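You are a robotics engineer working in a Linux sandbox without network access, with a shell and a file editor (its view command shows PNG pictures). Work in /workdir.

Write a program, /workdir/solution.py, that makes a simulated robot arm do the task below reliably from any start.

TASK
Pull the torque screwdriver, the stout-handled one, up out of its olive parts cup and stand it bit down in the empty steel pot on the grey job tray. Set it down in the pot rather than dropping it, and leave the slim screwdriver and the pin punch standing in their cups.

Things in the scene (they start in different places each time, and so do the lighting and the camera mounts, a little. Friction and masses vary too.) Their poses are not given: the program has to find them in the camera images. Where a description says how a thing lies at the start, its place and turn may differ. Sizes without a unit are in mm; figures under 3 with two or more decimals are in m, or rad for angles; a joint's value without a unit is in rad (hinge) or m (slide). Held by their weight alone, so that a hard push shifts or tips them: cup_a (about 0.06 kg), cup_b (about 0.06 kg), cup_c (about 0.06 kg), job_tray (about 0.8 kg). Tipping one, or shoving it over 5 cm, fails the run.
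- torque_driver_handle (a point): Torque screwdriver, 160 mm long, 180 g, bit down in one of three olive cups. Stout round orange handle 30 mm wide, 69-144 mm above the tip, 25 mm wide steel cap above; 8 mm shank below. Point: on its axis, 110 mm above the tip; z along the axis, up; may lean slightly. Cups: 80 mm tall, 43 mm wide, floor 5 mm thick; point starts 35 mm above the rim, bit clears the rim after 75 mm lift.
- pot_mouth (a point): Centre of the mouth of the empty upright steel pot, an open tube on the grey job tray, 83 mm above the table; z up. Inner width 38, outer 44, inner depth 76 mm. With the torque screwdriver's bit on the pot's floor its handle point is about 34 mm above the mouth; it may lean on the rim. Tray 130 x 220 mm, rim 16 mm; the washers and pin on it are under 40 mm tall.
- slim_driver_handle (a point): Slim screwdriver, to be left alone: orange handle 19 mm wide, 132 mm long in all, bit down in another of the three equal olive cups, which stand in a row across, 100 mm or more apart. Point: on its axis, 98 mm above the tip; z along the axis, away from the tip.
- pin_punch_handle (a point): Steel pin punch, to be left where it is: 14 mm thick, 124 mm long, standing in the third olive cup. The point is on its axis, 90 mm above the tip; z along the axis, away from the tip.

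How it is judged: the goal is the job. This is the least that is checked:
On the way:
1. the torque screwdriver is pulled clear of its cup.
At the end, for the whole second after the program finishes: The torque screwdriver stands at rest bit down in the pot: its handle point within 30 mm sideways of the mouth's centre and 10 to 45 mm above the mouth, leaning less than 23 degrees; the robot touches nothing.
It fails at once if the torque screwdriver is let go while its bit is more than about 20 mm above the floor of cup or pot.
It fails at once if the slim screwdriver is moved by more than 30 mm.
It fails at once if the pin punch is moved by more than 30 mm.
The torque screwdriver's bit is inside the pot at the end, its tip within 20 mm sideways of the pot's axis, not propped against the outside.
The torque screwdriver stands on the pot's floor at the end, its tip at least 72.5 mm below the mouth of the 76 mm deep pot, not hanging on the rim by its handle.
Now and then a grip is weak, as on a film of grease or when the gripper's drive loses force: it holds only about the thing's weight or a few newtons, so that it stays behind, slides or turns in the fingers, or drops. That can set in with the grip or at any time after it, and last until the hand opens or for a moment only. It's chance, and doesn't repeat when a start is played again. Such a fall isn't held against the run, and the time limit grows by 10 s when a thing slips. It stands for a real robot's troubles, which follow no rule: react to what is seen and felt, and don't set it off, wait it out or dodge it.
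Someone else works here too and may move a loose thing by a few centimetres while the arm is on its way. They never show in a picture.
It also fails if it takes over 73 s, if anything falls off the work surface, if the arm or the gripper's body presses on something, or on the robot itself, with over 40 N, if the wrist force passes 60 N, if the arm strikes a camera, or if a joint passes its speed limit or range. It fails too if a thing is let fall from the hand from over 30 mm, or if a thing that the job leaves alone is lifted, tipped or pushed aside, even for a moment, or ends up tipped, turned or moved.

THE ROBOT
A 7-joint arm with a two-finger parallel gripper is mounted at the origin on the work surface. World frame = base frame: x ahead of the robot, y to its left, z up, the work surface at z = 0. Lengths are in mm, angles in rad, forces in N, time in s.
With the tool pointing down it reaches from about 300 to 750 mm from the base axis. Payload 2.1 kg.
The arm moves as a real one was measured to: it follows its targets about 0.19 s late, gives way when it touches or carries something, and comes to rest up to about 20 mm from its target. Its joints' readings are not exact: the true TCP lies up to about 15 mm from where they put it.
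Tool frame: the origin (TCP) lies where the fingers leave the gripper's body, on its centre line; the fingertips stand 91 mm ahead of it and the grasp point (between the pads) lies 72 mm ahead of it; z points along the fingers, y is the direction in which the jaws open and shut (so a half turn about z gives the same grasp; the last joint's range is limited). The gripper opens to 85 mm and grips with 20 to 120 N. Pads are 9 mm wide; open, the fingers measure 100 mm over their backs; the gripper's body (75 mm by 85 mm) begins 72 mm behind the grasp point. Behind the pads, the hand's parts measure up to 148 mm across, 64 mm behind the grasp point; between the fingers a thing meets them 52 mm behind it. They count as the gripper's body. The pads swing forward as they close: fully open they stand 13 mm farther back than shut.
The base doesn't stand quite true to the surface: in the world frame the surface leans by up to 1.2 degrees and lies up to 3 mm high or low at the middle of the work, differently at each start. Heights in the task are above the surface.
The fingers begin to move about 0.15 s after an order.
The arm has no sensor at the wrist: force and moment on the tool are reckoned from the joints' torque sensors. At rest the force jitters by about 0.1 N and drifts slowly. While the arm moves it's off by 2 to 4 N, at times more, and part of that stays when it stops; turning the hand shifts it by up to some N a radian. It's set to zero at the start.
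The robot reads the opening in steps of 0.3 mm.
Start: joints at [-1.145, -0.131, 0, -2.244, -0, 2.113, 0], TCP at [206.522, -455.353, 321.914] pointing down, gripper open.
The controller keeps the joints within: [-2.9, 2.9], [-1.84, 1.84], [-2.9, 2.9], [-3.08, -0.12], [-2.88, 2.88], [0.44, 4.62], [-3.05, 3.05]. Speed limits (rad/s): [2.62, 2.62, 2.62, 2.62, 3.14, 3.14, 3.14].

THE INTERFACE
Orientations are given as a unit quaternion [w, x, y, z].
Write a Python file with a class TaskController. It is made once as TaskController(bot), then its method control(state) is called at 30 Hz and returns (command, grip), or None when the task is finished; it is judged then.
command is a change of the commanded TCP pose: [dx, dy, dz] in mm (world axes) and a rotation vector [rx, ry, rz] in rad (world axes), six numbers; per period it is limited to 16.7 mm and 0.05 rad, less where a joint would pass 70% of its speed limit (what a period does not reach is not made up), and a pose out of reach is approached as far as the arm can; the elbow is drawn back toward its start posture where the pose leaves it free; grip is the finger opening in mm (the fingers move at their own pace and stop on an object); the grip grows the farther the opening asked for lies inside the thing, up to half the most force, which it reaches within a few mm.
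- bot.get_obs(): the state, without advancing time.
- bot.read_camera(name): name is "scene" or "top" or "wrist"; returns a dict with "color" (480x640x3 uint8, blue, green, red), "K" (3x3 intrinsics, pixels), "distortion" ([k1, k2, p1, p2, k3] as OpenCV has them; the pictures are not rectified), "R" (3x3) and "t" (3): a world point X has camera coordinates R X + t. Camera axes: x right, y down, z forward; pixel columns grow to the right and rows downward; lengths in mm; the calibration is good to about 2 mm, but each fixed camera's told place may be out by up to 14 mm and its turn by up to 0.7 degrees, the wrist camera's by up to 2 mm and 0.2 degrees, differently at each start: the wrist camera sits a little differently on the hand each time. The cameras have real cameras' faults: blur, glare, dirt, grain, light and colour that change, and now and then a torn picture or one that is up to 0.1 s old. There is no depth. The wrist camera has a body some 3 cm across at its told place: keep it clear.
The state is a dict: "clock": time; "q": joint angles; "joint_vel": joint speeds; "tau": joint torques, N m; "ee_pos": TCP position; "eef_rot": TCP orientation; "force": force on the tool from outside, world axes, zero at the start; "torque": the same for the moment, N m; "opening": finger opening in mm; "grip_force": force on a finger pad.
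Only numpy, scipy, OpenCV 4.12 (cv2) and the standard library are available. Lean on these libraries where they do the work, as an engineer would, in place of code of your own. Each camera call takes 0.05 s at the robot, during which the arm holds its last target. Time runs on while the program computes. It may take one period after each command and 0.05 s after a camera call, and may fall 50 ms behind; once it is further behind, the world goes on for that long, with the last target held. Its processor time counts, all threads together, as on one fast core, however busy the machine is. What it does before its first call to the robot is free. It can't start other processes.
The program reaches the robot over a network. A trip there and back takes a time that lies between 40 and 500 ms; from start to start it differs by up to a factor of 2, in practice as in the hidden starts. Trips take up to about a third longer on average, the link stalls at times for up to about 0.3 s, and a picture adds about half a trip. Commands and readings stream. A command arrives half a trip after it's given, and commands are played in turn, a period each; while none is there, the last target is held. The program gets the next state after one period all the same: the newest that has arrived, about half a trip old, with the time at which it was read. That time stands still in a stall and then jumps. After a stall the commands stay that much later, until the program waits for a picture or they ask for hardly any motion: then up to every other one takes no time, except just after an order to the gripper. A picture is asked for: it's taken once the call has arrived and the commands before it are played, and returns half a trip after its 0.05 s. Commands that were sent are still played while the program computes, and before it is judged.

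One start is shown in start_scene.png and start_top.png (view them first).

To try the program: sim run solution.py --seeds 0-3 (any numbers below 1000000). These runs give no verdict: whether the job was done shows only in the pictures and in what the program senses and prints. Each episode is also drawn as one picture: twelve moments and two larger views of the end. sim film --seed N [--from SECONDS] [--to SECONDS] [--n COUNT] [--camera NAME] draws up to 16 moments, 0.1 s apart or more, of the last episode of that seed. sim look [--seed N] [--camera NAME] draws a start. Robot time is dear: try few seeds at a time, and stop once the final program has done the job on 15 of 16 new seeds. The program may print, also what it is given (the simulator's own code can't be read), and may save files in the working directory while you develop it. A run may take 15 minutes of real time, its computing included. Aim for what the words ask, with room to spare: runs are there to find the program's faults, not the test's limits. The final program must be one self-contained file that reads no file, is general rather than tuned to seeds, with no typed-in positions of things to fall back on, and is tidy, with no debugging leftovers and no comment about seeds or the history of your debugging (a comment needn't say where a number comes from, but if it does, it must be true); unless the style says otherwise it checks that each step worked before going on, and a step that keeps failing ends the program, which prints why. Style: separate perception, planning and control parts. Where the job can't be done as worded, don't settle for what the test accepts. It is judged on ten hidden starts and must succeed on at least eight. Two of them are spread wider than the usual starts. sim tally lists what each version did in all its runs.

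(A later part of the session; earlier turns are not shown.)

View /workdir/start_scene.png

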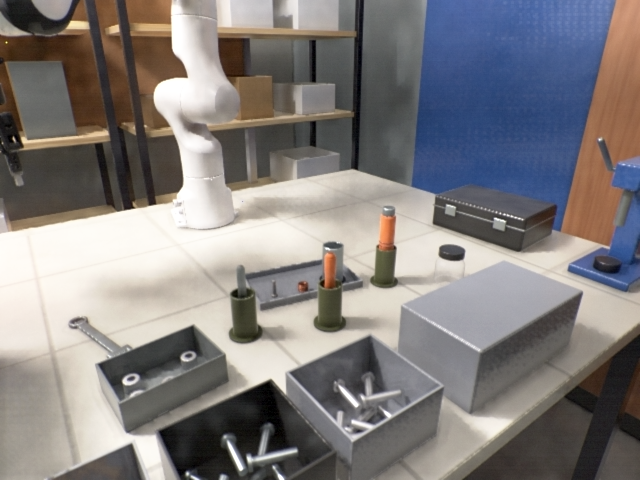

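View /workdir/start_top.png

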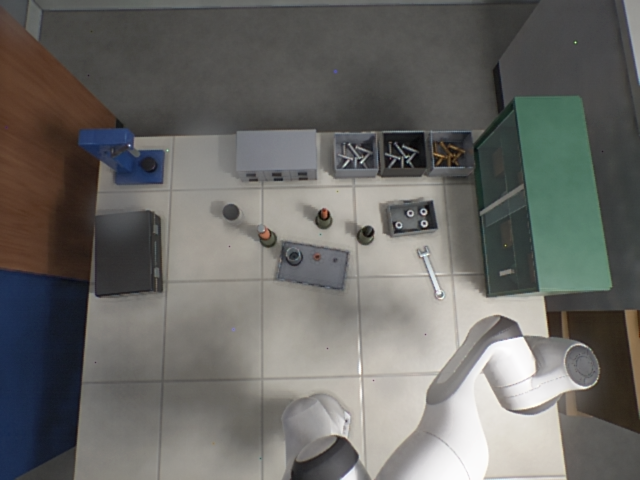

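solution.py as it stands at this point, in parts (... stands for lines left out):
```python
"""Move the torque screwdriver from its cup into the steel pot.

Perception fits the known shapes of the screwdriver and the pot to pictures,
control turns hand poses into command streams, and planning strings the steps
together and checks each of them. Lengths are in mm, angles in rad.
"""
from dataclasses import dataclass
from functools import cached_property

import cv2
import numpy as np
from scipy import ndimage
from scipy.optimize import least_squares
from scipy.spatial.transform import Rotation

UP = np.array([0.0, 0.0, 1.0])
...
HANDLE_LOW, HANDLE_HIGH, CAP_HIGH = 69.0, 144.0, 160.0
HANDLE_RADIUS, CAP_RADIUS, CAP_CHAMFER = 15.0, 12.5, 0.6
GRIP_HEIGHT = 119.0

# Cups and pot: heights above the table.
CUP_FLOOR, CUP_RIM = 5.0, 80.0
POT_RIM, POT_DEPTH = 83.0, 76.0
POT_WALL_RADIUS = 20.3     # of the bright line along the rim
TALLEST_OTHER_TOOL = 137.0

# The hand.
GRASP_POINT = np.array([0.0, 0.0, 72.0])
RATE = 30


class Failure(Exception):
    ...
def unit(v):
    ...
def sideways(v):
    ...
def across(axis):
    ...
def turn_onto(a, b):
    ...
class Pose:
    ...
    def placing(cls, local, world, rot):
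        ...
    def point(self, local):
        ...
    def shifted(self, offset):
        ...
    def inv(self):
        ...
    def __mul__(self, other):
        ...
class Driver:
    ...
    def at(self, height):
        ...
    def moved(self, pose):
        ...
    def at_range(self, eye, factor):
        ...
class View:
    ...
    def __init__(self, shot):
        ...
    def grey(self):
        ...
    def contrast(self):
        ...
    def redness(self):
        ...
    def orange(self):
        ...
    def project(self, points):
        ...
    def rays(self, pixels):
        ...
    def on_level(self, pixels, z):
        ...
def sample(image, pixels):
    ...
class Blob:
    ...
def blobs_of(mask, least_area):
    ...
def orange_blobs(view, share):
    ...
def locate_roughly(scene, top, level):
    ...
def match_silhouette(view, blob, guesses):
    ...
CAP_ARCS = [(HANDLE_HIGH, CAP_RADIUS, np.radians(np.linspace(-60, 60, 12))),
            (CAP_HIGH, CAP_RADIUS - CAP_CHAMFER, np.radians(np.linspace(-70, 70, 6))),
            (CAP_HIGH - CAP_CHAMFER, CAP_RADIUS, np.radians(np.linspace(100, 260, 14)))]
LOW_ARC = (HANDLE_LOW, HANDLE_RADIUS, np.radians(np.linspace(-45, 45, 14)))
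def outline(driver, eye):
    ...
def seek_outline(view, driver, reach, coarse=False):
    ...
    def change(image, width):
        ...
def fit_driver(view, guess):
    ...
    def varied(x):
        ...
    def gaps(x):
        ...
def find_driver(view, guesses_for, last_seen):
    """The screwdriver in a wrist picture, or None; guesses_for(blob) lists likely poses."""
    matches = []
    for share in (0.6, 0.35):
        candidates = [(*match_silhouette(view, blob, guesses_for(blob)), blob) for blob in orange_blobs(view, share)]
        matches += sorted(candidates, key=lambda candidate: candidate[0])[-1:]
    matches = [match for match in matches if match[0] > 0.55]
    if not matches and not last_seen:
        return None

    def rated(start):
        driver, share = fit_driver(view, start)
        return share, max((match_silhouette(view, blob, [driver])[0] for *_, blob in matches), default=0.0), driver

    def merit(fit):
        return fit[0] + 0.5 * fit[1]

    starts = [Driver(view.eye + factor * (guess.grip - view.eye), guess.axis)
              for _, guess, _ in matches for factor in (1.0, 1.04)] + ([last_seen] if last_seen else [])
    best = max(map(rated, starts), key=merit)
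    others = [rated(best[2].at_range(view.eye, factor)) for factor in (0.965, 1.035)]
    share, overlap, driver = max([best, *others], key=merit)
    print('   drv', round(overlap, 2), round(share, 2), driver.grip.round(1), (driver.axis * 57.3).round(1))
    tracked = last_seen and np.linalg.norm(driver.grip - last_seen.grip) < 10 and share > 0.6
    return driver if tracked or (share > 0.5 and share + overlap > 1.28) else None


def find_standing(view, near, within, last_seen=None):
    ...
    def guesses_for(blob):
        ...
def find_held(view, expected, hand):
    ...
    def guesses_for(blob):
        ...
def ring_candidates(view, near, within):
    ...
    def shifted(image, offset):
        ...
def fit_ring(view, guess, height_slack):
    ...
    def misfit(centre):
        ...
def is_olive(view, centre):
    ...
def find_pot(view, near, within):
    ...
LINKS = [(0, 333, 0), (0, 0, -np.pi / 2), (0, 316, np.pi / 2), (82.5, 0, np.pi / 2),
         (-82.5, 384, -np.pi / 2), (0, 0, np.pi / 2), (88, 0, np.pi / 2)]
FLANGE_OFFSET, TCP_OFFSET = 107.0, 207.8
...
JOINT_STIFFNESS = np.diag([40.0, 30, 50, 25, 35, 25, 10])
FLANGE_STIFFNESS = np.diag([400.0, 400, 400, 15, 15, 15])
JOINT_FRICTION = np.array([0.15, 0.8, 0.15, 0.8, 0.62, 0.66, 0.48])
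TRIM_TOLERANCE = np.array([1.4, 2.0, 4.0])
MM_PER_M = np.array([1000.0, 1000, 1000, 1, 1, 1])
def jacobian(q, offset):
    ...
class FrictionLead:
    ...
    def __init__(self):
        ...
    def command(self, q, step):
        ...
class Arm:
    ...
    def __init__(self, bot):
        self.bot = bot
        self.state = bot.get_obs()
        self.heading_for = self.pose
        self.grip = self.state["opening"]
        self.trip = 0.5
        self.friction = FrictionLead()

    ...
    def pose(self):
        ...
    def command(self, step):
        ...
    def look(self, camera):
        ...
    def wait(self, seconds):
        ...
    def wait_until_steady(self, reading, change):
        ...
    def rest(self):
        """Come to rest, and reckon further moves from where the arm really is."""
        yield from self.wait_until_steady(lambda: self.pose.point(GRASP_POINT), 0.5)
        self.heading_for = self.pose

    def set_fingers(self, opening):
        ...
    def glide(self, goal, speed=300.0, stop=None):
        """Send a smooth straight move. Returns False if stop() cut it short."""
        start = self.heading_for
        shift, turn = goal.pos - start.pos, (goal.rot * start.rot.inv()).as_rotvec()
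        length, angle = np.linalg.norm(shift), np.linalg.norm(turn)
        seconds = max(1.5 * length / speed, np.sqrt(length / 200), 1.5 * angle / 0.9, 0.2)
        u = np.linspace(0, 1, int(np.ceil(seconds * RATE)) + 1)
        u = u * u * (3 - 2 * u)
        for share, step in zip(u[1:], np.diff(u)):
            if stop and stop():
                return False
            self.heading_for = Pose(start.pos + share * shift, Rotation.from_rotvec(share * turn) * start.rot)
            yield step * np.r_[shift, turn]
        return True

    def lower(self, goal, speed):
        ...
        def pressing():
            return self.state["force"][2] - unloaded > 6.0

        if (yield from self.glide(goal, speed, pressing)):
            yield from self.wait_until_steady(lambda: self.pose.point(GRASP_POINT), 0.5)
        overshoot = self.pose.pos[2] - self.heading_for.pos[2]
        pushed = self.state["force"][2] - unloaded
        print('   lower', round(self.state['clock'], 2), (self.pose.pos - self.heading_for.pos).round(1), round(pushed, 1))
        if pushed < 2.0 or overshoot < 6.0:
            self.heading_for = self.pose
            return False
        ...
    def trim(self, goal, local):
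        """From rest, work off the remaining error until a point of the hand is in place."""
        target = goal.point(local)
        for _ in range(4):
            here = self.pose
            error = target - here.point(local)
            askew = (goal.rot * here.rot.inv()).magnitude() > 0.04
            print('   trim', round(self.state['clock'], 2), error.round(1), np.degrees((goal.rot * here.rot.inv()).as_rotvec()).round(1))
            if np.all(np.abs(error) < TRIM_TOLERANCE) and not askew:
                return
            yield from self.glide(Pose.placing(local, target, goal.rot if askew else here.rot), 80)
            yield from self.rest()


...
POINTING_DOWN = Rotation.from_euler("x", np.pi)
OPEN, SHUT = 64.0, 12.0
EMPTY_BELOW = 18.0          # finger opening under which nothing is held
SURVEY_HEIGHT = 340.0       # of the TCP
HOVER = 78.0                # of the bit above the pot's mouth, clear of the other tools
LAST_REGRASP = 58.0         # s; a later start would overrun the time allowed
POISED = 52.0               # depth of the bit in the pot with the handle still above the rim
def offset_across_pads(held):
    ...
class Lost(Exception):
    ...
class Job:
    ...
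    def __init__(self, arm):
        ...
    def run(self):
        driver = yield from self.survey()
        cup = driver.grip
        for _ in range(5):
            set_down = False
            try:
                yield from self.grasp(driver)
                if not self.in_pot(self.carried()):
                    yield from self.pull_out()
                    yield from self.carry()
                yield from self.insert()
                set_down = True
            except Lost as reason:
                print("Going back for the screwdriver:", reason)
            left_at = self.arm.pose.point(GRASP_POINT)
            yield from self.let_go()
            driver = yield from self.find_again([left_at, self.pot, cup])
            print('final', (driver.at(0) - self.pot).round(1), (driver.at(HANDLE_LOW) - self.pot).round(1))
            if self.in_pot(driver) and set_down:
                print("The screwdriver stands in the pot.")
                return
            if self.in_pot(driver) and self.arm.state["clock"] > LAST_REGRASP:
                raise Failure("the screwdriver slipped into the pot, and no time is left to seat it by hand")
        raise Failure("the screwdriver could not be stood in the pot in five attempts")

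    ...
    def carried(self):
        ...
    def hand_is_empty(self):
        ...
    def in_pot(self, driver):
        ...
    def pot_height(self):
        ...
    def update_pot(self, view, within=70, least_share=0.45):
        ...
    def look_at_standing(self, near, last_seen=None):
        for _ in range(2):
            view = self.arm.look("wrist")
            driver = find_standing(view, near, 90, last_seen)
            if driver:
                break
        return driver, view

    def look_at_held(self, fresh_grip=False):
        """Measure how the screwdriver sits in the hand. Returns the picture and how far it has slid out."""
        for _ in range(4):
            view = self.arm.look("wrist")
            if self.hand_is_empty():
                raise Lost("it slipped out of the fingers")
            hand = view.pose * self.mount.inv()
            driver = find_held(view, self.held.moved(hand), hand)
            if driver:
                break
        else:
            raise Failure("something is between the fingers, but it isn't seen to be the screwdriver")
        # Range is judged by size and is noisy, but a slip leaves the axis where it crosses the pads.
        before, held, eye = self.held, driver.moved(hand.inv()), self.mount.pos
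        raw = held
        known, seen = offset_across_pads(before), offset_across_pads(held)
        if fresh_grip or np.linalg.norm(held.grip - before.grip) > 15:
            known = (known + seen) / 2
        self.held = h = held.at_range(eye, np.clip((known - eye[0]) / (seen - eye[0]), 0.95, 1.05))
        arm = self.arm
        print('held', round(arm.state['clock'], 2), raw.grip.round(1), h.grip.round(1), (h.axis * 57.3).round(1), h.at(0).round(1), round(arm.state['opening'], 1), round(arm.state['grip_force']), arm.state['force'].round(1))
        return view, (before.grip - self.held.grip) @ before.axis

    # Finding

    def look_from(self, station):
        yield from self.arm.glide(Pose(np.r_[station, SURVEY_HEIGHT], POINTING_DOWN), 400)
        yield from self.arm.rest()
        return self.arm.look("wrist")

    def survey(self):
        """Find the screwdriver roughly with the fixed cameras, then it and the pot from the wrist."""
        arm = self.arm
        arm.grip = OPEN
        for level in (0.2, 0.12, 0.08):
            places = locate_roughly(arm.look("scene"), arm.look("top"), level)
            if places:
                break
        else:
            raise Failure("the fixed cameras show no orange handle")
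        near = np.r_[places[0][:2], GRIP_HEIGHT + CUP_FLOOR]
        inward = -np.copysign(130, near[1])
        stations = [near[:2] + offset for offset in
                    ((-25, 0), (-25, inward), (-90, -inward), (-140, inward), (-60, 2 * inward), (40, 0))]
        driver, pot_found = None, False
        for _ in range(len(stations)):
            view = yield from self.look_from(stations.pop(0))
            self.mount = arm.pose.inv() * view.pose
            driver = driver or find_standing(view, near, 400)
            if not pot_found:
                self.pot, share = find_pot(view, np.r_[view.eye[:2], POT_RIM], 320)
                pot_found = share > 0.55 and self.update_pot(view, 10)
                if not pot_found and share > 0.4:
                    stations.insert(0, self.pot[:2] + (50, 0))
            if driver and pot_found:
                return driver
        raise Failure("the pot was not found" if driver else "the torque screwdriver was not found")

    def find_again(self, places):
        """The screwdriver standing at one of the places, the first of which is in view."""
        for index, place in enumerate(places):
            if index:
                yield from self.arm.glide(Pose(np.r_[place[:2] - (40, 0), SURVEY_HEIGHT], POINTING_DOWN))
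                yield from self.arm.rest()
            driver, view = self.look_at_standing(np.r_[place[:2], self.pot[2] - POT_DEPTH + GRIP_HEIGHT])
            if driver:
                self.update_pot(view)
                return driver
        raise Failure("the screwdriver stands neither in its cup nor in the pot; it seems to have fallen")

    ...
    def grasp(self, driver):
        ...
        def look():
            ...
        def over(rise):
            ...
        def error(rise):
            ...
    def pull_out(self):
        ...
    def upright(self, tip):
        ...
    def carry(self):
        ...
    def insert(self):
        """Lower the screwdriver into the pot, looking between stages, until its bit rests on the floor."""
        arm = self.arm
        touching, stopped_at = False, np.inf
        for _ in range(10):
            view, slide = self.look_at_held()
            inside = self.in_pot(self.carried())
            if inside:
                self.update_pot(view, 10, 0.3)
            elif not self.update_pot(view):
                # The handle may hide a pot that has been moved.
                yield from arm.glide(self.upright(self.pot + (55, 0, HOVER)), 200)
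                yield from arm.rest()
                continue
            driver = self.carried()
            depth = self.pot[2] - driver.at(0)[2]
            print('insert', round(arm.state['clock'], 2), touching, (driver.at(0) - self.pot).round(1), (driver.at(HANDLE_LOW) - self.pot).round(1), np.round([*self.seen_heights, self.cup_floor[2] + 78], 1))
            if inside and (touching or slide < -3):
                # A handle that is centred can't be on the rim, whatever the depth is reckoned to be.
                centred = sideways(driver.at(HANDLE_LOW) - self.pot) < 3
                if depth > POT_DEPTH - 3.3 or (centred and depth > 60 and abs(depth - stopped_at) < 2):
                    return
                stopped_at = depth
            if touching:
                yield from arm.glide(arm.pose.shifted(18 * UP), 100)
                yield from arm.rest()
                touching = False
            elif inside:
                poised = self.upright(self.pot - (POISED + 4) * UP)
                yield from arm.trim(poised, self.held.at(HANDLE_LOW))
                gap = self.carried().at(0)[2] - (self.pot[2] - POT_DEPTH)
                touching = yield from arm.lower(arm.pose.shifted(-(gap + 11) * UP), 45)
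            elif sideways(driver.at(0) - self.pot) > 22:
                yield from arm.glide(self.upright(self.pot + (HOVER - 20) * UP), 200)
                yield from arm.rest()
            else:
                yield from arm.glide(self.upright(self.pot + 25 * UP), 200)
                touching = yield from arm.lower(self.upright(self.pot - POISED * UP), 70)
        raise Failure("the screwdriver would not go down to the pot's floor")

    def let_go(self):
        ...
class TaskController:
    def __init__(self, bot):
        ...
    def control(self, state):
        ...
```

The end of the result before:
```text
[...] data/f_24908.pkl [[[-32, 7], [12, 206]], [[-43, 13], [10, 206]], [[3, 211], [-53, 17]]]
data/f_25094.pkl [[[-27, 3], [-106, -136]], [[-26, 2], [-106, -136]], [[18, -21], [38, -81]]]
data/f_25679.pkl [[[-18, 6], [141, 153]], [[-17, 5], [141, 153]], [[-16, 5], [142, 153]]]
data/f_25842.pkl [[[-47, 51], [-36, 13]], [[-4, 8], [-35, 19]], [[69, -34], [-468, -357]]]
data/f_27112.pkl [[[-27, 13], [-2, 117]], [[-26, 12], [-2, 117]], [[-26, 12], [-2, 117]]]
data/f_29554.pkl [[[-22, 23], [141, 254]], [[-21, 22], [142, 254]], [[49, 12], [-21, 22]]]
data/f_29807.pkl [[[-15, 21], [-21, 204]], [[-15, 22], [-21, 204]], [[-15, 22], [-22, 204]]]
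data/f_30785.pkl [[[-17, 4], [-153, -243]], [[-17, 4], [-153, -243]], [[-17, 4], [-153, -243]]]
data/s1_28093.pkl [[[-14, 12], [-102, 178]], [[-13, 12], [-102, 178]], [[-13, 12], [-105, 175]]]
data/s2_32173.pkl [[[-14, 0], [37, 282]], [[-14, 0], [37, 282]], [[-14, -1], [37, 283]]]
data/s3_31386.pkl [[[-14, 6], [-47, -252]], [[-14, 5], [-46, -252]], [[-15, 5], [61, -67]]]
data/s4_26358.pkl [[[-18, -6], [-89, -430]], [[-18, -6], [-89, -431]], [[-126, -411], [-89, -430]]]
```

```bash
cd /workdir; cp solution.py dev/with_prints.py; python3 - <<'E'
import re
s=open('solution.py').read()
def rep(a,b):
    global s
    assert s.count(a)==1,a
    s=s.replace(a,b)
s=re.sub(r"\n *print\('.*","",s)
rep("        raw = held\n",""); rep("self.held = h = held","self.held = held"); rep("1.05))\n        arm = self.arm\n","1.05))\n")
rep("share + overlap > 1.28","share + overlap > 1.38")
rep("for level in (0.2, 0.12, 0.08)","for level in (0.13, 0.2, 0.08)")
rep("((-25, 0), (-25, inward), (-90, -inward), (-140, inward), (-60, 2 * inward), (40, 0))","((-15, 0), (-80, inward), (-80, -inward), (30, inward), (-60, 2 * inward), (-180, 0))")
rep('''            self.heading_for = self.pose
            return False
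''','''            return False
''')
rep('''            here = self.pose
            error''','''            here = self.heading_for = self.pose
            error''')
rep("            self.heading_for = here\n","") if "            self.heading_for = here\n" in s else None
rep('''                touching = yield from arm.lower(arm.pose.shifted(-(gap + 11) * UP), 45)
''','''                for step in (gap + 11, 8):
                    touching = touching or (yield from arm.lower(arm.heading_for.shifted(-step * UP), 45))
''')
rep('''        for _ in range(10):
            view, slide''','''        asides = cycle([(55, 0, HOVER), (0, 55, HOVER), (0, -55, HOVER), (-55, 0, HOVER)])
        for _ in range(10):
            view, slide''')
rep("self.pot + (55, 0, HOVER)","self.pot + next(asides)")
rep("from functools import cached_property\n","from functools import cached_property\nfrom itertools import cycle\n")
rep('''abs(depth - stopped_at) < 2):
''','''abs(depth - stopped_at) < 2):
                    print(f"The bit rests about {depth:.0f} mm below the pot's mouth.")
''')
rep("find_standing(view, near, 90, last_seen)","find_standing(view, near, 90 if last_seen else 400, last_seen)")
rep('''                yield from self.arm.glide(Pose(np.r_[place[:2] - (40, 0), SURVEY_HEIGHT], POINTING_DOWN))
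                yield from self.arm.rest()
''','''                yield from self.go_to_station(place[:2] - (40, 0))
''')
rep('''    def look_from(self, station):''','''    def go_to_station(self, station):''')
rep('''        yield from self.arm.rest()
        return self.arm.look("wrist")
''','''        yield from self.arm.rest()
''')
rep('''            view = yield from self.look_from(stations.pop(0))
''','''            yield from self.go_to_station(stations.pop(0))
            view = arm.look("wrist")
''')
rep('''                print("The screwdriver stands in the pot.")''','''                lean = np.degrees(np.arccos(driver.axis[2]))
                print(f"The screwdriver stands in the pot, leaning {lean:.0f} degrees.")''')
rep("TALLEST_OTHER_TOOL = 137.0\n","")
open('solution.py','w').write(s)
E
cat solution.py; awk 'length>115' solution.py
```

```text
"""Move the torque screwdriver from its cup into the steel pot.

Perception fits the known shapes of the screwdriver and the pot to pictures,
control turns hand poses into command streams, and planning strings the steps
together and checks each of them. Lengths are in mm, angles in rad.
"""
from dataclasses import dataclass
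from functools import cached_property
from itertools import cycle

import cv2
import numpy as np
from scipy import ndimage
from scipy.optimize import least_squares
from scipy.spatial.transform import Rotation

UP = np.array([0.0, 0.0, 1.0])

# The screwdriver: heights above its tip, and radii.
HANDLE_LOW, HANDLE_HIGH, CAP_HIGH = 69.0, 144.0, 160.0
HANDLE_RADIUS, CAP_RADIUS, CAP_CHAMFER = 15.0, 12.5, 0.6
GRIP_HEIGHT = 119.0

# Cups and pot: heights above the table.
CUP_FLOOR, CUP_RIM = 5.0, 80.0
POT_RIM, POT_DEPTH = 83.0, 76.0
POT_WALL_RADIUS = 20.3     # of the bright line along the rim

# The hand.
GRASP_POINT = np.array([0.0, 0.0, 72.0])
RATE = 30


class Failure(Exception):
    """A step kept failing; the message says why."""


def unit(v):
    return v / np.linalg.norm(v, axis=-1, keepdims=True)


def sideways(v):
    return float(np.linalg.norm(v[:2]))


def across(axis):
    """Two unit vectors at right angles to the axis and to each other."""
    first = unit(np.cross(axis, np.eye(3)[np.argmin(np.abs(axis))]))
    return first, np.cross(axis, first)


def turn_onto(a, b):
    """The smallest rotation that takes direction a to direction b."""
    return Rotation.align_vectors([b], [a])[0]


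@dataclass
class Pose:
    pos: np.ndarray
    rot: Rotation

    @classmethod
    def placing(cls, local, world, rot):
        """The pose with rotation rot that puts a local point at a world point."""
        return cls(world - rot.apply(local), rot)

    def point(self, local):
        return self.pos + self.rot.apply(local)

    def shifted(self, offset):
        return Pose(self.pos + offset, self.rot)

    def inv(self):
        return Pose(-self.rot.inv().apply(self.pos), self.rot.inv())

    def __mul__(self, other):
        return Pose(self.point(other.pos), self.rot * other.rot)


@dataclass
class Driver:
    """The screwdriver: its point at GRIP_HEIGHT and its axis, tip to cap."""
    grip: np.ndarray
    axis: np.ndarray

    def at(self, height):
        return self.grip + (height - GRIP_HEIGHT) * self.axis

    def moved(self, pose):
        return Driver(pose.point(self.grip), pose.rot.apply(self.axis))

    def at_range(self, eye, factor):
        """The screwdriver that looks alike from the eye, with its cap factor times as far away."""
        top = factor * (self.at(HANDLE_HIGH) - eye)
        ray = unit(self.at(HANDLE_LOW) - eye)
        spare = (HANDLE_HIGH - HANDLE_LOW) ** 2 - np.sum(np.cross(top, ray) ** 2)
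        if spare < 30 ** 2:
            return Driver(eye + factor * (self.grip - eye), self.axis)
        axis = unit(top - ray * (top @ ray - np.sign(self.axis @ ray) * np.sqrt(spare)))
        return Driver(eye + top - (HANDLE_HIGH - GRIP_HEIGHT) * axis, axis)


# ---------------------------------------------------------------- perception

class View:
    """A rectified, white-balanced picture and the camera's pose."""

    def __init__(self, shot):
        self.K, self.R, self.t = shot["K"], shot["R"], shot["t"]
        self.eye = -self.R.T @ self.t
        self.pose = Pose(self.eye, Rotation.from_matrix(self.R.T))
        image = cv2.undistort(shot["color"], self.K, shot["distortion"]).astype(np.float32)
        few = image[::8, ::8].reshape(-1, 3)
        light = few.sum(axis=1)
        white = np.median(few[light >= np.percentile(light, 60)], axis=0)
        self.bgr = cv2.GaussianBlur(image * (160 / np.maximum(white, 1)), (0, 0), 0.6)

    @cached_property
    def grey(self):
        return cv2.transform(self.bgr, np.full((1, 3), 1 / 3))

    @cached_property
    def contrast(self):
        """Brightness and redness, the two channels in which edges are sought."""
        return cv2.transform(self.bgr, np.array([[1 / 3, 1 / 3, 1 / 3], [0, -1.5, 1.5]]))

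    @cached_property
    def redness(self):
        return 130 * self.contrast[..., 1] / (self.bgr[..., 2] + 200)

    @cached_property
    def orange(self):
        b, g, r = cv2.split(cv2.GaussianBlur(self.bgr, (0, 0), 0.6))
        return (r - g) / (r + 25)

    def project(self, points):
        pixels = (points @ self.R.T + self.t) @ self.K.T
        return pixels[..., :2] / np.maximum(pixels[..., 2:], 1.0)

    def rays(self, pixels):
        pixels = np.concatenate([pixels, np.ones_like(pixels[..., :1])], axis=-1)
        return unit(pixels @ np.linalg.inv(self.K).T @ self.R)

    def on_level(self, pixels, z):
        rays = self.rays(pixels)
        return self.eye + rays * (z - self.eye[2]) / rays[..., 2:]


def sample(image, pixels):
    """Interpolate an image at a two-dimensional array of pixel positions."""
    return cv2.remap(image, pixels.astype(np.float32), None, cv2.INTER_LINEAR,
                     borderMode=cv2.BORDER_REPLICATE)


@dataclass
class Blob:
    centre: np.ndarray
    area: int
    mask: np.ndarray


def blobs_of(mask, least_area):
    count, labels, stats, centres = cv2.connectedComponentsWithStats(mask.view(np.uint8))
    large = [i for i in range(1, count) if stats[i, cv2.CC_STAT_AREA] >= least_area]
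    return [Blob(centres[i], stats[i, cv2.CC_STAT_AREA], labels == i) for i in large]


def orange_blobs(view, share):
    """Orange patches, each cut at a share of its own colour: glare pales some, and steel mirrors them."""
    levels = np.ones_like(view.orange)
    for core in sorted(blobs_of(view.orange > 0.08, 100), key=lambda blob: blob.area):
        around = cv2.dilate(core.mask.view(np.uint8), np.ones((15, 15))).view(bool)
        levels[around] = max(share * np.percentile(view.orange[core.mask], 80), 0.045)
    return blobs_of(view.orange > levels, 200)


def locate_roughly(scene, top, level):
    """Places of orange things at handle height in both fixed cameras, likeliest first."""
    side_area = 2 * HANDLE_RADIUS * (HANDLE_HIGH + CUP_FLOOR - CUP_RIM)
    from_above = [top.rays(blob.centre) for blob in blobs_of(top.orange > 0.65 * level, 6)]
    found = []
    for blob in blobs_of(scene.orange > level, 60):
        ray = scene.rays(blob.centre)
        for down in from_above:
            (near, far), *_ = np.linalg.lstsq(np.c_[ray, -down], top.eye - scene.eye, rcond=None)
            a, b = scene.eye + near * ray, top.eye + far * down
            place = (a + b) / 2
            gap, rise = np.linalg.norm(a - b), place[2] - GRIP_HEIGHT
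            if gap < 50 and abs(rise) < 55 and 280 < sideways(place) < 800 and place[0] > 0:
                size = blob.area * (near / scene.K[0, 0]) ** 2 / side_area
                found.append(((gap / 25) ** 2 + (rise / 25) ** 2 + (np.log(size) / 0.2) ** 2, place))
    return [place for _, place in sorted(found, key=lambda item: item[0])]


def match_silhouette(view, blob, guesses):
    """The guess whose orange silhouette, slid onto the blob, overlaps it best."""
    angles = np.linspace(0, 2 * np.pi, 20, endpoint=False)[:, None]
    best = (0.0, None)
    for guess in guesses:
        e1, e2 = across(guess.axis)
        circle = np.cos(angles) * e1 + np.sin(angles) * e2
        handle, cap = (
            cv2.convexHull(view.project(np.vstack([guess.at(h) + radius * circle for h in ends]))
                           .astype(np.float32))[:, 0]
            for radius, ends in ((HANDLE_RADIUS, (HANDLE_LOW + 1, HANDLE_HIGH - 1)),
                                 (CAP_RADIUS, (HANDLE_HIGH, CAP_HIGH))))
        corner = np.floor(handle.min(axis=0))
        size = (handle.max(axis=0) - corner + 2).astype(int)
        if size.max() > 480:
            continue
        shape = np.zeros(size[::-1], np.uint8)
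        cv2.fillConvexPoly(shape, (16 * (handle - corner)).astype(np.int32), 1, shift=4)
        if (view.eye - guess.at(HANDLE_HIGH)) @ guess.axis > 0:
            cv2.fillConvexPoly(shape, (16 * (cap - corner)).astype(np.int32), 0, shift=4)
        m = cv2.moments(shape)
        if m["m00"] < 10:
            continue
        slid = np.round(blob.centre - np.array([m["m10"], m["m01"]]) / m["m00"])
        under = cv2.warpAffine(blob.mask.view(np.uint8), np.c_[np.eye(2), -slid], tuple(size),
                               flags=cv2.INTER_NEAREST)
        both = np.count_nonzero(under & shape)
        overlap = both / (m["m00"] + blob.area - both)
        if overlap > best[0]:
            ray = view.rays(view.project(guess.grip) + slid - corner)
            best = overlap, Driver(view.eye + ray * np.linalg.norm(guess.grip - view.eye), guess.axis)
    return best


# Arcs that show as edges: height, radius, and angles from the side that faces the camera.
CAP_ARCS = [(HANDLE_HIGH, CAP_RADIUS, np.radians(np.linspace(-60, 60, 12))),
            (CAP_HIGH, CAP_RADIUS - CAP_CHAMFER, np.radians(np.linspace(-70, 70, 6))),
            (CAP_HIGH - CAP_CHAMFER, CAP_RADIUS, np.radians(np.linspace(100, 260, 14)))]
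LOW_ARC = (HANDLE_LOW, HANDLE_RADIUS, np.radians(np.linspace(-45, 45, 14)))


def outline(driver, eye):
    """Points on the screwdriver's visible edges, the handle's low end last, and their tangents."""
    to_eye = eye - driver.grip
    to_eye -= (to_eye @ driver.axis) * driver.axis
    near = unit(to_eye)
    side = np.cross(driver.axis, near)
    graze = np.arccos(min(HANDLE_RADIUS / np.linalg.norm(to_eye), 0.99))
    points, tangents = [], []
    for angle in (graze, -graze):
        heights = np.linspace(HANDLE_LOW + 15, HANDLE_HIGH - 6, 14)[:, None]
        points.append(driver.at(heights) + HANDLE_RADIUS * (np.cos(angle) * near + np.sin(angle) * side))
        tangents.append(np.tile(driver.axis, (len(heights), 1)))
    for height, radius, angles in CAP_ARCS + [LOW_ARC]:
        cos, sin = np.cos(angles)[:, None], np.sin(angles)[:, None]
        points.append(driver.at(height) + radius * (cos * near + sin * side))
        tangents.append(cos * side - sin * near)
    return np.vstack(points), np.vstack(tangents)


def seek_outline(view, driver, reach, coarse=False):
    """Where the outline's points show in the picture, their normals, and how clearly (0 to 1)."""
    points, tangents = outline(driver, view.eye)
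    pixels = view.project(points)
    along = unit(view.project(points + 0.1 * tangents) - pixels + 1e-9)
    normals = np.c_[along[:, 1], -along[:, 0]]
    steps = np.linspace(-1, 1, 21)
    reaches = np.full(len(points), float(reach))
    low = slice(-len(LOW_ARC[2]), None)
    reaches[low] *= 3 if coarse else 1.25

    def change(image, width):
        lines = pixels[:, None] + np.outer(reaches, steps)[..., None] * normals[:, None]
        return sum(sign * sample(image, lines + (k * along + sign * width / 2 * normals)[:, None])
                   for sign in (1, -1) for k in (-1, 0, 1)) / 3

    response = np.linalg.norm(change(view.contrast, 1.0), axis=2)
    # Grooves and shadow crowd the low end of the handle: there, seek where the last of the orange ends.
    colour = view.redness
    if coarse:
        body = view.project(points[low] + 35 * driver.axis)
        ceiling = np.clip(0.45 * np.median(sample(view.orange, body[None])), 0.05, 0.13)
        colour = np.minimum(view.orange, ceiling) * (25 / ceiling)
    inward = np.sign(np.sum(normals * (view.project(points + driver.axis) - pixels), axis=1))
    response[low] = (inward[:, None] * change(colour, 3.0))[low]

    peak = np.argmax(response * np.exp(-0.5 * steps ** 2), axis=1)
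    inner = np.clip(peak, 1, len(steps) - 2)
    left, middle, right = (response[np.arange(len(peak)), inner + k] for k in (-1, 0, 1))
    fraction = np.clip((left - right) / np.minimum(left - 2 * middle + right, -1e-6), -4, 4) / 2
    offsets = reaches * (steps[inner] + fraction * (steps[1] - steps[0]))
    return pixels + offsets[:, None] * normals, normals, (peak == inner) * np.clip((middle - 1) / 5, 0, 1)


def fit_driver(view, guess):
    """Fit the screwdriver's outline to the picture; also returns the share that fits."""
    e1, e2 = across(guess.axis)

    def varied(x):
        return Driver(guess.grip + x[:3], unit(guess.axis + (x[3] * e1 + x[4] * e2) / 100))

    def gaps(x):
        return np.sum((view.project(outline(varied(x), view.eye)[0]) - seen) * normals, axis=1)

    x = np.zeros(5)
    for reach, coarse in ((5, True), (3, True), (2, False)):
        seen, normals, clarity = seek_outline(view, varied(x), reach, coarse)
        x = least_squares(lambda x: np.r_[clarity * gaps(x), x / 15], x, loss="cauchy",
                          f_scale=reach / 4, x_scale=5.0, max_nfev=6).x
    return varied(x), np.mean(clarity * np.exp(-0.5 * gaps(x) ** 2))


def find_driver(view, guesses_for, last_seen):
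    """The screwdriver in a wrist picture, or None; guesses_for(blob) lists likely poses."""
    matches = []
    for share in (0.6, 0.35):
        candidates = [(*match_silhouette(view, blob, guesses_for(blob)), blob) for blob in orange_blobs(view, share)]
        matches += sorted(candidates, key=lambda candidate: candidate[0])[-1:]
    matches = [match for match in matches if match[0] > 0.55]
    if not matches and not last_seen:
        return None

    def rated(start):
        driver, share = fit_driver(view, start)
        return share, max((match_silhouette(view, blob, [driver])[0] for *_, blob in matches), default=0.0), driver

    def merit(fit):
        return fit[0] + 0.5 * fit[1]

    starts = [Driver(view.eye + factor * (guess.grip - view.eye), guess.axis)
              for _, guess, _ in matches for factor in (1.0, 1.04)] + ([last_seen] if last_seen else [])
    best = max(map(rated, starts), key=merit)
    others = [rated(best[2].at_range(view.eye, factor)) for factor in (0.965, 1.035)]
    share, overlap, driver = max([best, *others], key=merit)
    tracked = last_seen and np.linalg.norm(driver.grip - last_seen.grip) < 10 and share > 0.6
    return driver if tracked or (share > 0.5 and share + overlap > 1.38) else None


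def find_standing(view, near, within, last_seen=None):
    """The screwdriver standing in a cup or the pot near a given place."""
    leans = np.linspace(-0.2, 0.2, 5)

    def guesses_for(blob):
        if sideways(view.on_level(blob.centre, near[2]) - near) > within:
            return []
        return [Driver(view.on_level(blob.centre, near[2] + rise), unit(np.array([x, y, 1])))
                for rise in (-12, 0, 12) for x in leans for y in leans]

    driver = find_driver(view, guesses_for, last_seen)
    plausible = driver and abs(driver.grip[2] - near[2]) < 28 and driver.axis[2] > 0.95
    return driver if plausible else None


def find_held(view, expected, hand):
    """The screwdriver between the fingers, allowing for its having slid or turned."""
    pivot, jaw_axis = hand.point(GRASP_POINT), hand.rot.apply([0, 1, 0])
    guesses = []
    for angle in np.linspace(-0.24, 0.24, 7):
        turn = Rotation.from_rotvec(angle * jaw_axis)
        for slide in range(-8, 57, 8):
< truncated lines 355-547 >
...ady(lambda: self.pose.point(GRASP_POINT), 0.5)
        overshoot = self.pose.pos[2] - self.heading_for.pos[2]
        pushed = self.state["force"][2] - unloaded
        if pushed < 2.0 or overshoot < 6.0:
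            return False
        yield from self.glide(self.heading_for.shifted((overshoot - 4.0) * UP), 200)
        yield from self.rest()
        return True

    def trim(self, goal, local):
        """From rest, work off the remaining error until a point of the hand is in place."""
        target = goal.point(local)
        for _ in range(4):
            here = self.heading_for = self.pose
            error = target - here.point(local)
            askew = (goal.rot * here.rot.inv()).magnitude() > 0.04
            if np.all(np.abs(error) < TRIM_TOLERANCE) and not askew:
                return
            yield from self.glide(Pose.placing(local, target, goal.rot if askew else here.rot), 80)
            yield from self.rest()


# ------------------------------------------------------------------ planning

POINTING_DOWN = Rotation.from_euler("x", np.pi)
OPEN, SHUT = 64.0, 12.0
EMPTY_BELOW = 18.0          # finger opening under which nothing is held
SURVEY_HEIGHT = 340.0       # of the TCP
HOVER = 78.0                # of the bit above the pot's mouth, clear of the other tools
LAST_REGRASP = 58.0         # s; a later start would overrun the time allowed
POISED = 52.0               # depth of the bit in the pot with the handle still above the rim


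def offset_across_pads(held):
    """Where the held screwdriver's axis passes the grasp point, along the hand's x."""
    return held.at(GRIP_HEIGHT + (GRASP_POINT - held.grip) @ held.axis)[0]


class Lost(Exception):
    """The screwdriver is not in the hand."""


class Job:
    """The steps of the task. Those that move are generators, built on Arm's primitives."""

    def __init__(self, arm):
        self.arm = arm
        self.mount = None           # the wrist camera's pose in the hand
        self.pot = None             # the centre of the pot's mouth
        self.seen_heights = []      # its height in the pictures that showed it well
        self.cup_floor = None       # where the bit stood when the screwdriver was first gripped
        self.held = None            # the screwdriver in the hand's frame

    def run(self):
        driver = yield from self.survey()
        cup = driver.grip
        for _ in range(5):
            set_down = False
            try:
                yield from self.grasp(driver)
                if not self.in_pot(self.carried()):
                    yield from self.pull_out()
                    yield from self.carry()
                yield from self.insert()
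                set_down = True
            except Lost as reason:
                print("Going back for the screwdriver:", reason)
            left_at = self.arm.pose.point(GRASP_POINT)
            yield from self.let_go()
            driver = yield from self.find_again([left_at, self.pot, cup])
            if self.in_pot(driver) and set_down:
                lean = np.degrees(np.arccos(driver.axis[2]))
                print(f"The screwdriver stands in the pot, leaning {lean:.0f} degrees.")
                return
            if self.in_pot(driver) and self.arm.state["clock"] > LAST_REGRASP:
                raise Failure("the screwdriver slipped into the pot, and no time is left to seat it by hand")
        raise Failure("the screwdriver could not be stood in the pot in five attempts")

    # What is known of the scene

    def carried(self):
        return self.held.moved(self.arm.pose)

    def hand_is_empty(self):
        return self.arm.state["opening"] < EMPTY_BELOW

    def in_pot(self, driver):
        tip = driver.at(0) - self.pot
        return sideways(tip) < POT_WALL_RADIUS + 4 and tip[2] < -10 and driver.axis[2] > 0.9

    def pot_height(self):
        seen = np.mean(self.seen_heights[-2:] or POT_RIM)
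        if self.cup_floor is None:
            return seen
        # The table leans, so the cup's floor tells less the farther away it is.
        trust = 0.8 / (1 + (sideways(self.cup_floor - self.pot) / 250) ** 2)
        return seen + trust * (self.cup_floor[2] + POT_RIM - CUP_FLOOR - seen)

    def update_pot(self, view, within=70, least_share=0.45):
        """Follow the pot wherever enough of its rim shows. Returns whether it did."""
        pot, share = find_pot(view, self.pot, within)
        if share < least_share:
            return False
        if share > 0.78:
            self.seen_heights.append(pot[2])
        self.pot = fit_ring(view, view.on_level(view.project(pot), self.pot_height()), 0.1)[0]
        return True

    def look_at_standing(self, near, last_seen=None):
        for _ in range(2):
            view = self.arm.look("wrist")
            driver = find_standing(view, near, 90 if last_seen else 400, last_seen)
            if driver:
                break
        return driver, view

    def look_at_held(self, fresh_grip=False):
        """Measure how the screwdriver sits in the hand. Returns the picture and how far it has slid out."""
        for _ in range(4):
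            view = self.arm.look("wrist")
            if self.hand_is_empty():
                raise Lost("it slipped out of the fingers")
            hand = view.pose * self.mount.inv()
            driver = find_held(view, self.held.moved(hand), hand)
            if driver:
                break
        else:
            raise Failure("something is between the fingers, but it isn't seen to be the screwdriver")
        # Range is judged by size and is noisy, but a slip leaves the axis where it crosses the pads.
        before, held, eye = self.held, driver.moved(hand.inv()), self.mount.pos
        known, seen = offset_across_pads(before), offset_across_pads(held)
        if fresh_grip or np.linalg.norm(held.grip - before.grip) > 15:
            known = (known + seen) / 2
        self.held = held.at_range(eye, np.clip((known - eye[0]) / (seen - eye[0]), 0.95, 1.05))
        return view, (before.grip - self.held.grip) @ before.axis

    # Finding

    def go_to_station(self, station):
        yield from self.arm.glide(Pose(np.r_[station, SURVEY_HEIGHT], POINTING_DOWN), 400)
        yield from self.arm.rest()

    def survey(self):
        """Find the screwdriver roughly with the fixed cameras, then it and the pot from the wrist."""
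        arm = self.arm
        arm.grip = OPEN
        for level in (0.13, 0.2, 0.08):
            places = locate_roughly(arm.look("scene"), arm.look("top"), level)
            if places:
                break
        else:
            raise Failure("the fixed cameras show no orange handle")
        near = np.r_[places[0][:2], GRIP_HEIGHT + CUP_FLOOR]
        inward = -np.copysign(130, near[1])
        stations = [near[:2] + offset for offset in
                    ((-15, 0), (-80, inward), (-80, -inward), (30, inward), (-60, 2 * inward), (-180, 0))]
        driver, pot_found = None, False
        for _ in range(len(stations)):
            yield from self.go_to_station(stations.pop(0))
            view = arm.look("wrist")
            self.mount = arm.pose.inv() * view.pose
            driver = driver or find_standing(view, near, 400)
            if not pot_found:
                self.pot, share = find_pot(view, np.r_[view.eye[:2], POT_RIM], 320)
                pot_found = share > 0.55 and self.update_pot(view, 10)
                if not pot_found and share > 0.4:
                    stations.insert(0, self.pot[:2] + (50, 0))
            if driver and pot_found:
                return driver
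        raise Failure("the pot was not found" if driver else "the torque screwdriver was not found")

    def find_again(self, places):
        """The screwdriver standing at one of the places, the first of which is in view."""
        for index, place in enumerate(places):
            if index:
                yield from self.go_to_station(place[:2] - (40, 0))
            driver, view = self.look_at_standing(np.r_[place[:2], self.pot[2] - POT_DEPTH + GRIP_HEIGHT])
            if driver:
                self.update_pot(view)
                return driver
        raise Failure("the screwdriver stands neither in its cup nor in the pot; it seems to have fallen")

    # Handling

    def grasp(self, driver):
        """Come down over the standing screwdriver, looking on the way, and grip its handle."""
        arm = self.arm
        floor = self.pot[2] - (POT_DEPTH if self.in_pot(driver) else POT_RIM - CUP_FLOOR)
        heights, weights = [floor + GRIP_HEIGHT * driver.axis[2]], [0.3]

        def look():
            """Range is judged by size, so the handle's height is pooled, the nearest pictures counting most."""
            seen, view = self.look_at_standing(driver.grip, driver)
            if seen is None:
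                raise Lost("it is not where it was seen")
            self.update_pot(view)
            heights.append(seen.grip[2])
            weights.append((170 / np.linalg.norm(seen.grip - view.eye)) ** 4)
            drop = view.eye[2] - np.average(heights, weights=weights)
            return seen.at_range(view.eye, drop / (view.eye[2] - seen.grip[2]))

        def over(rise):
            rot = turn_onto(UP, driver.axis) * POINTING_DOWN
            return Pose.placing(GRASP_POINT, driver.at(GRIP_HEIGHT + rise), rot)

        def error(rise):
            return driver.at(GRIP_HEIGHT + rise) - arm.pose.point(GRASP_POINT)

        for _ in range(4):
            yield from arm.glide(over(88))
            yield from arm.rest()
            driver = look()
            if sideways(error(88)) < 11:
                break
        else:
            raise Failure("the hand could not be brought over the screwdriver")
        if (yield from arm.lower(over(4), 130)):
            raise Lost("the hand met something on its way down")
        for _ in range(3):
            driver = look()
            close = np.linalg.norm(error(0)) < 9
            yield from arm.trim(over(0), GRASP_POINT)
            if close:
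                break
        self.held = driver.moved(arm.pose.inv())
        yield from arm.set_fingers(SHUT)
        if not 23 < arm.state["opening"] < 2 * HANDLE_RADIUS + 3:
            raise Lost("the fingers did not close on the stout handle")
        self.look_at_held(fresh_grip=True)
        arm.heading_for = arm.pose

    def pull_out(self):
        """Draw the screwdriver out along its axis; if it slides, put it back for a fresh grip."""
        arm = self.arm
        start, standing = arm.pose, self.carried()
        if self.cup_floor is None:
            self.cup_floor = standing.at(0)
        yield from arm.glide(start.shifted(105 * standing.axis), 200, self.hand_is_empty)
        yield from arm.wait(0.25)
        view, slide = self.look_at_held()
        self.update_pot(view)
        if slide > 5:
            yield from arm.lower(start.shifted((slide - 9) * standing.axis), 120)
            raise Lost("it slid in the fingers")

    def upright(self, tip):
        """The hand's pose that holds the screwdriver upright with its tip at a place."""
        rot = self.arm.heading_for.rot
        return Pose.placing(self.held.at(0), tip, turn_onto(rot.apply(self.held.axis), UP) * rot)

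    def carry(self):
        arm = self.arm
        tip = self.held.moved(arm.heading_for).at(0)
        goal = self.pot + HOVER * UP
        raised = np.r_[tip[:2] + 15 * unit(goal[:2] - tip[:2]), goal[2]]
        for place in (raised, goal):
            if not (yield from arm.glide(self.upright(place), 300, self.hand_is_empty)):
                break
        yield from arm.rest()

    def insert(self):
        """Lower the screwdriver into the pot, looking between stages, until its bit rests on the floor."""
        arm = self.arm
        touching, stopped_at = False, np.inf
        asides = cycle([(55, 0, HOVER), (0, 55, HOVER), (0, -55, HOVER), (-55, 0, HOVER)])
        for _ in range(10):
            view, slide = self.look_at_held()
            inside = self.in_pot(self.carried())
            if inside:
                self.update_pot(view, 10, 0.3)
            elif not self.update_pot(view):
                # The handle may hide a pot that has been moved.
                yield from arm.glide(self.upright(self.pot + next(asides)), 200)
                yield from arm.rest()
                continue
            driver = self.carried()
            depth = self.pot[2] - driver.at(0)[2]
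            if inside and (touching or slide < -3):
                # A handle that is centred can't be on the rim, whatever the depth is reckoned to be.
                centred = sideways(driver.at(HANDLE_LOW) - self.pot) < 3
                if depth > POT_DEPTH - 3.3 or (centred and depth > 60 and abs(depth - stopped_at) < 2):
                    print(f"The bit rests about {depth:.0f} mm below the pot's mouth.")
                    return
                stopped_at = depth
            if touching:
                yield from arm.glide(arm.pose.shifted(18 * UP), 100)
                yield from arm.rest()
                touching = False
            elif inside:
                poised = self.upright(self.pot - (POISED + 4) * UP)
                yield from arm.trim(poised, self.held.at(HANDLE_LOW))
                gap = self.carried().at(0)[2] - (self.pot[2] - POT_DEPTH)
                for step in (gap + 11, 8):
                    touching = touching or (yield from arm.lower(arm.heading_for.shifted(-step * UP), 45))
            elif sideways(driver.at(0) - self.pot) > 22:
                yield from arm.glide(self.upright(self.pot + (HOVER - 20) * UP), 200)
                yield from arm.rest()
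            else:
                yield from arm.glide(self.upright(self.pot + 25 * UP), 200)
                touching = yield from arm.lower(self.upright(self.pot - POISED * UP), 70)
        raise Failure("the screwdriver would not go down to the pot's floor")

    def let_go(self):
        """Open the hand, draw it off along the fingers, and step back for a slanting view."""
        arm = self.arm
        yield from arm.set_fingers(OPEN)
        pose = arm.heading_for
        rise = max(self.pot[2] + 125 - pose.point(GRASP_POINT)[2], 0)
        yield from arm.glide(pose.shifted(pose.rot.apply([0, 0, -rise])), 200)
        above = arm.heading_for.point(GRASP_POINT) + (-45, 0, 5)
        yield from arm.glide(Pose.placing(GRASP_POINT, above, POINTING_DOWN))
        yield from arm.rest()


class TaskController:
    def __init__(self, bot):
        self.arm = Arm(bot)
        self.steps = Job(self.arm).run()

    def control(self, state):
        self.arm.state = state
        try:
            return self.arm.command(next(self.steps))
        except StopIteration:
            return None
        except Failure as reason:
            print("Stopped:", reason)
            return None
        candidates = [(*match_silhouette(view, blob, guesses_for(blob)), blob) for blob in orange_blobs(view, share)]
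```

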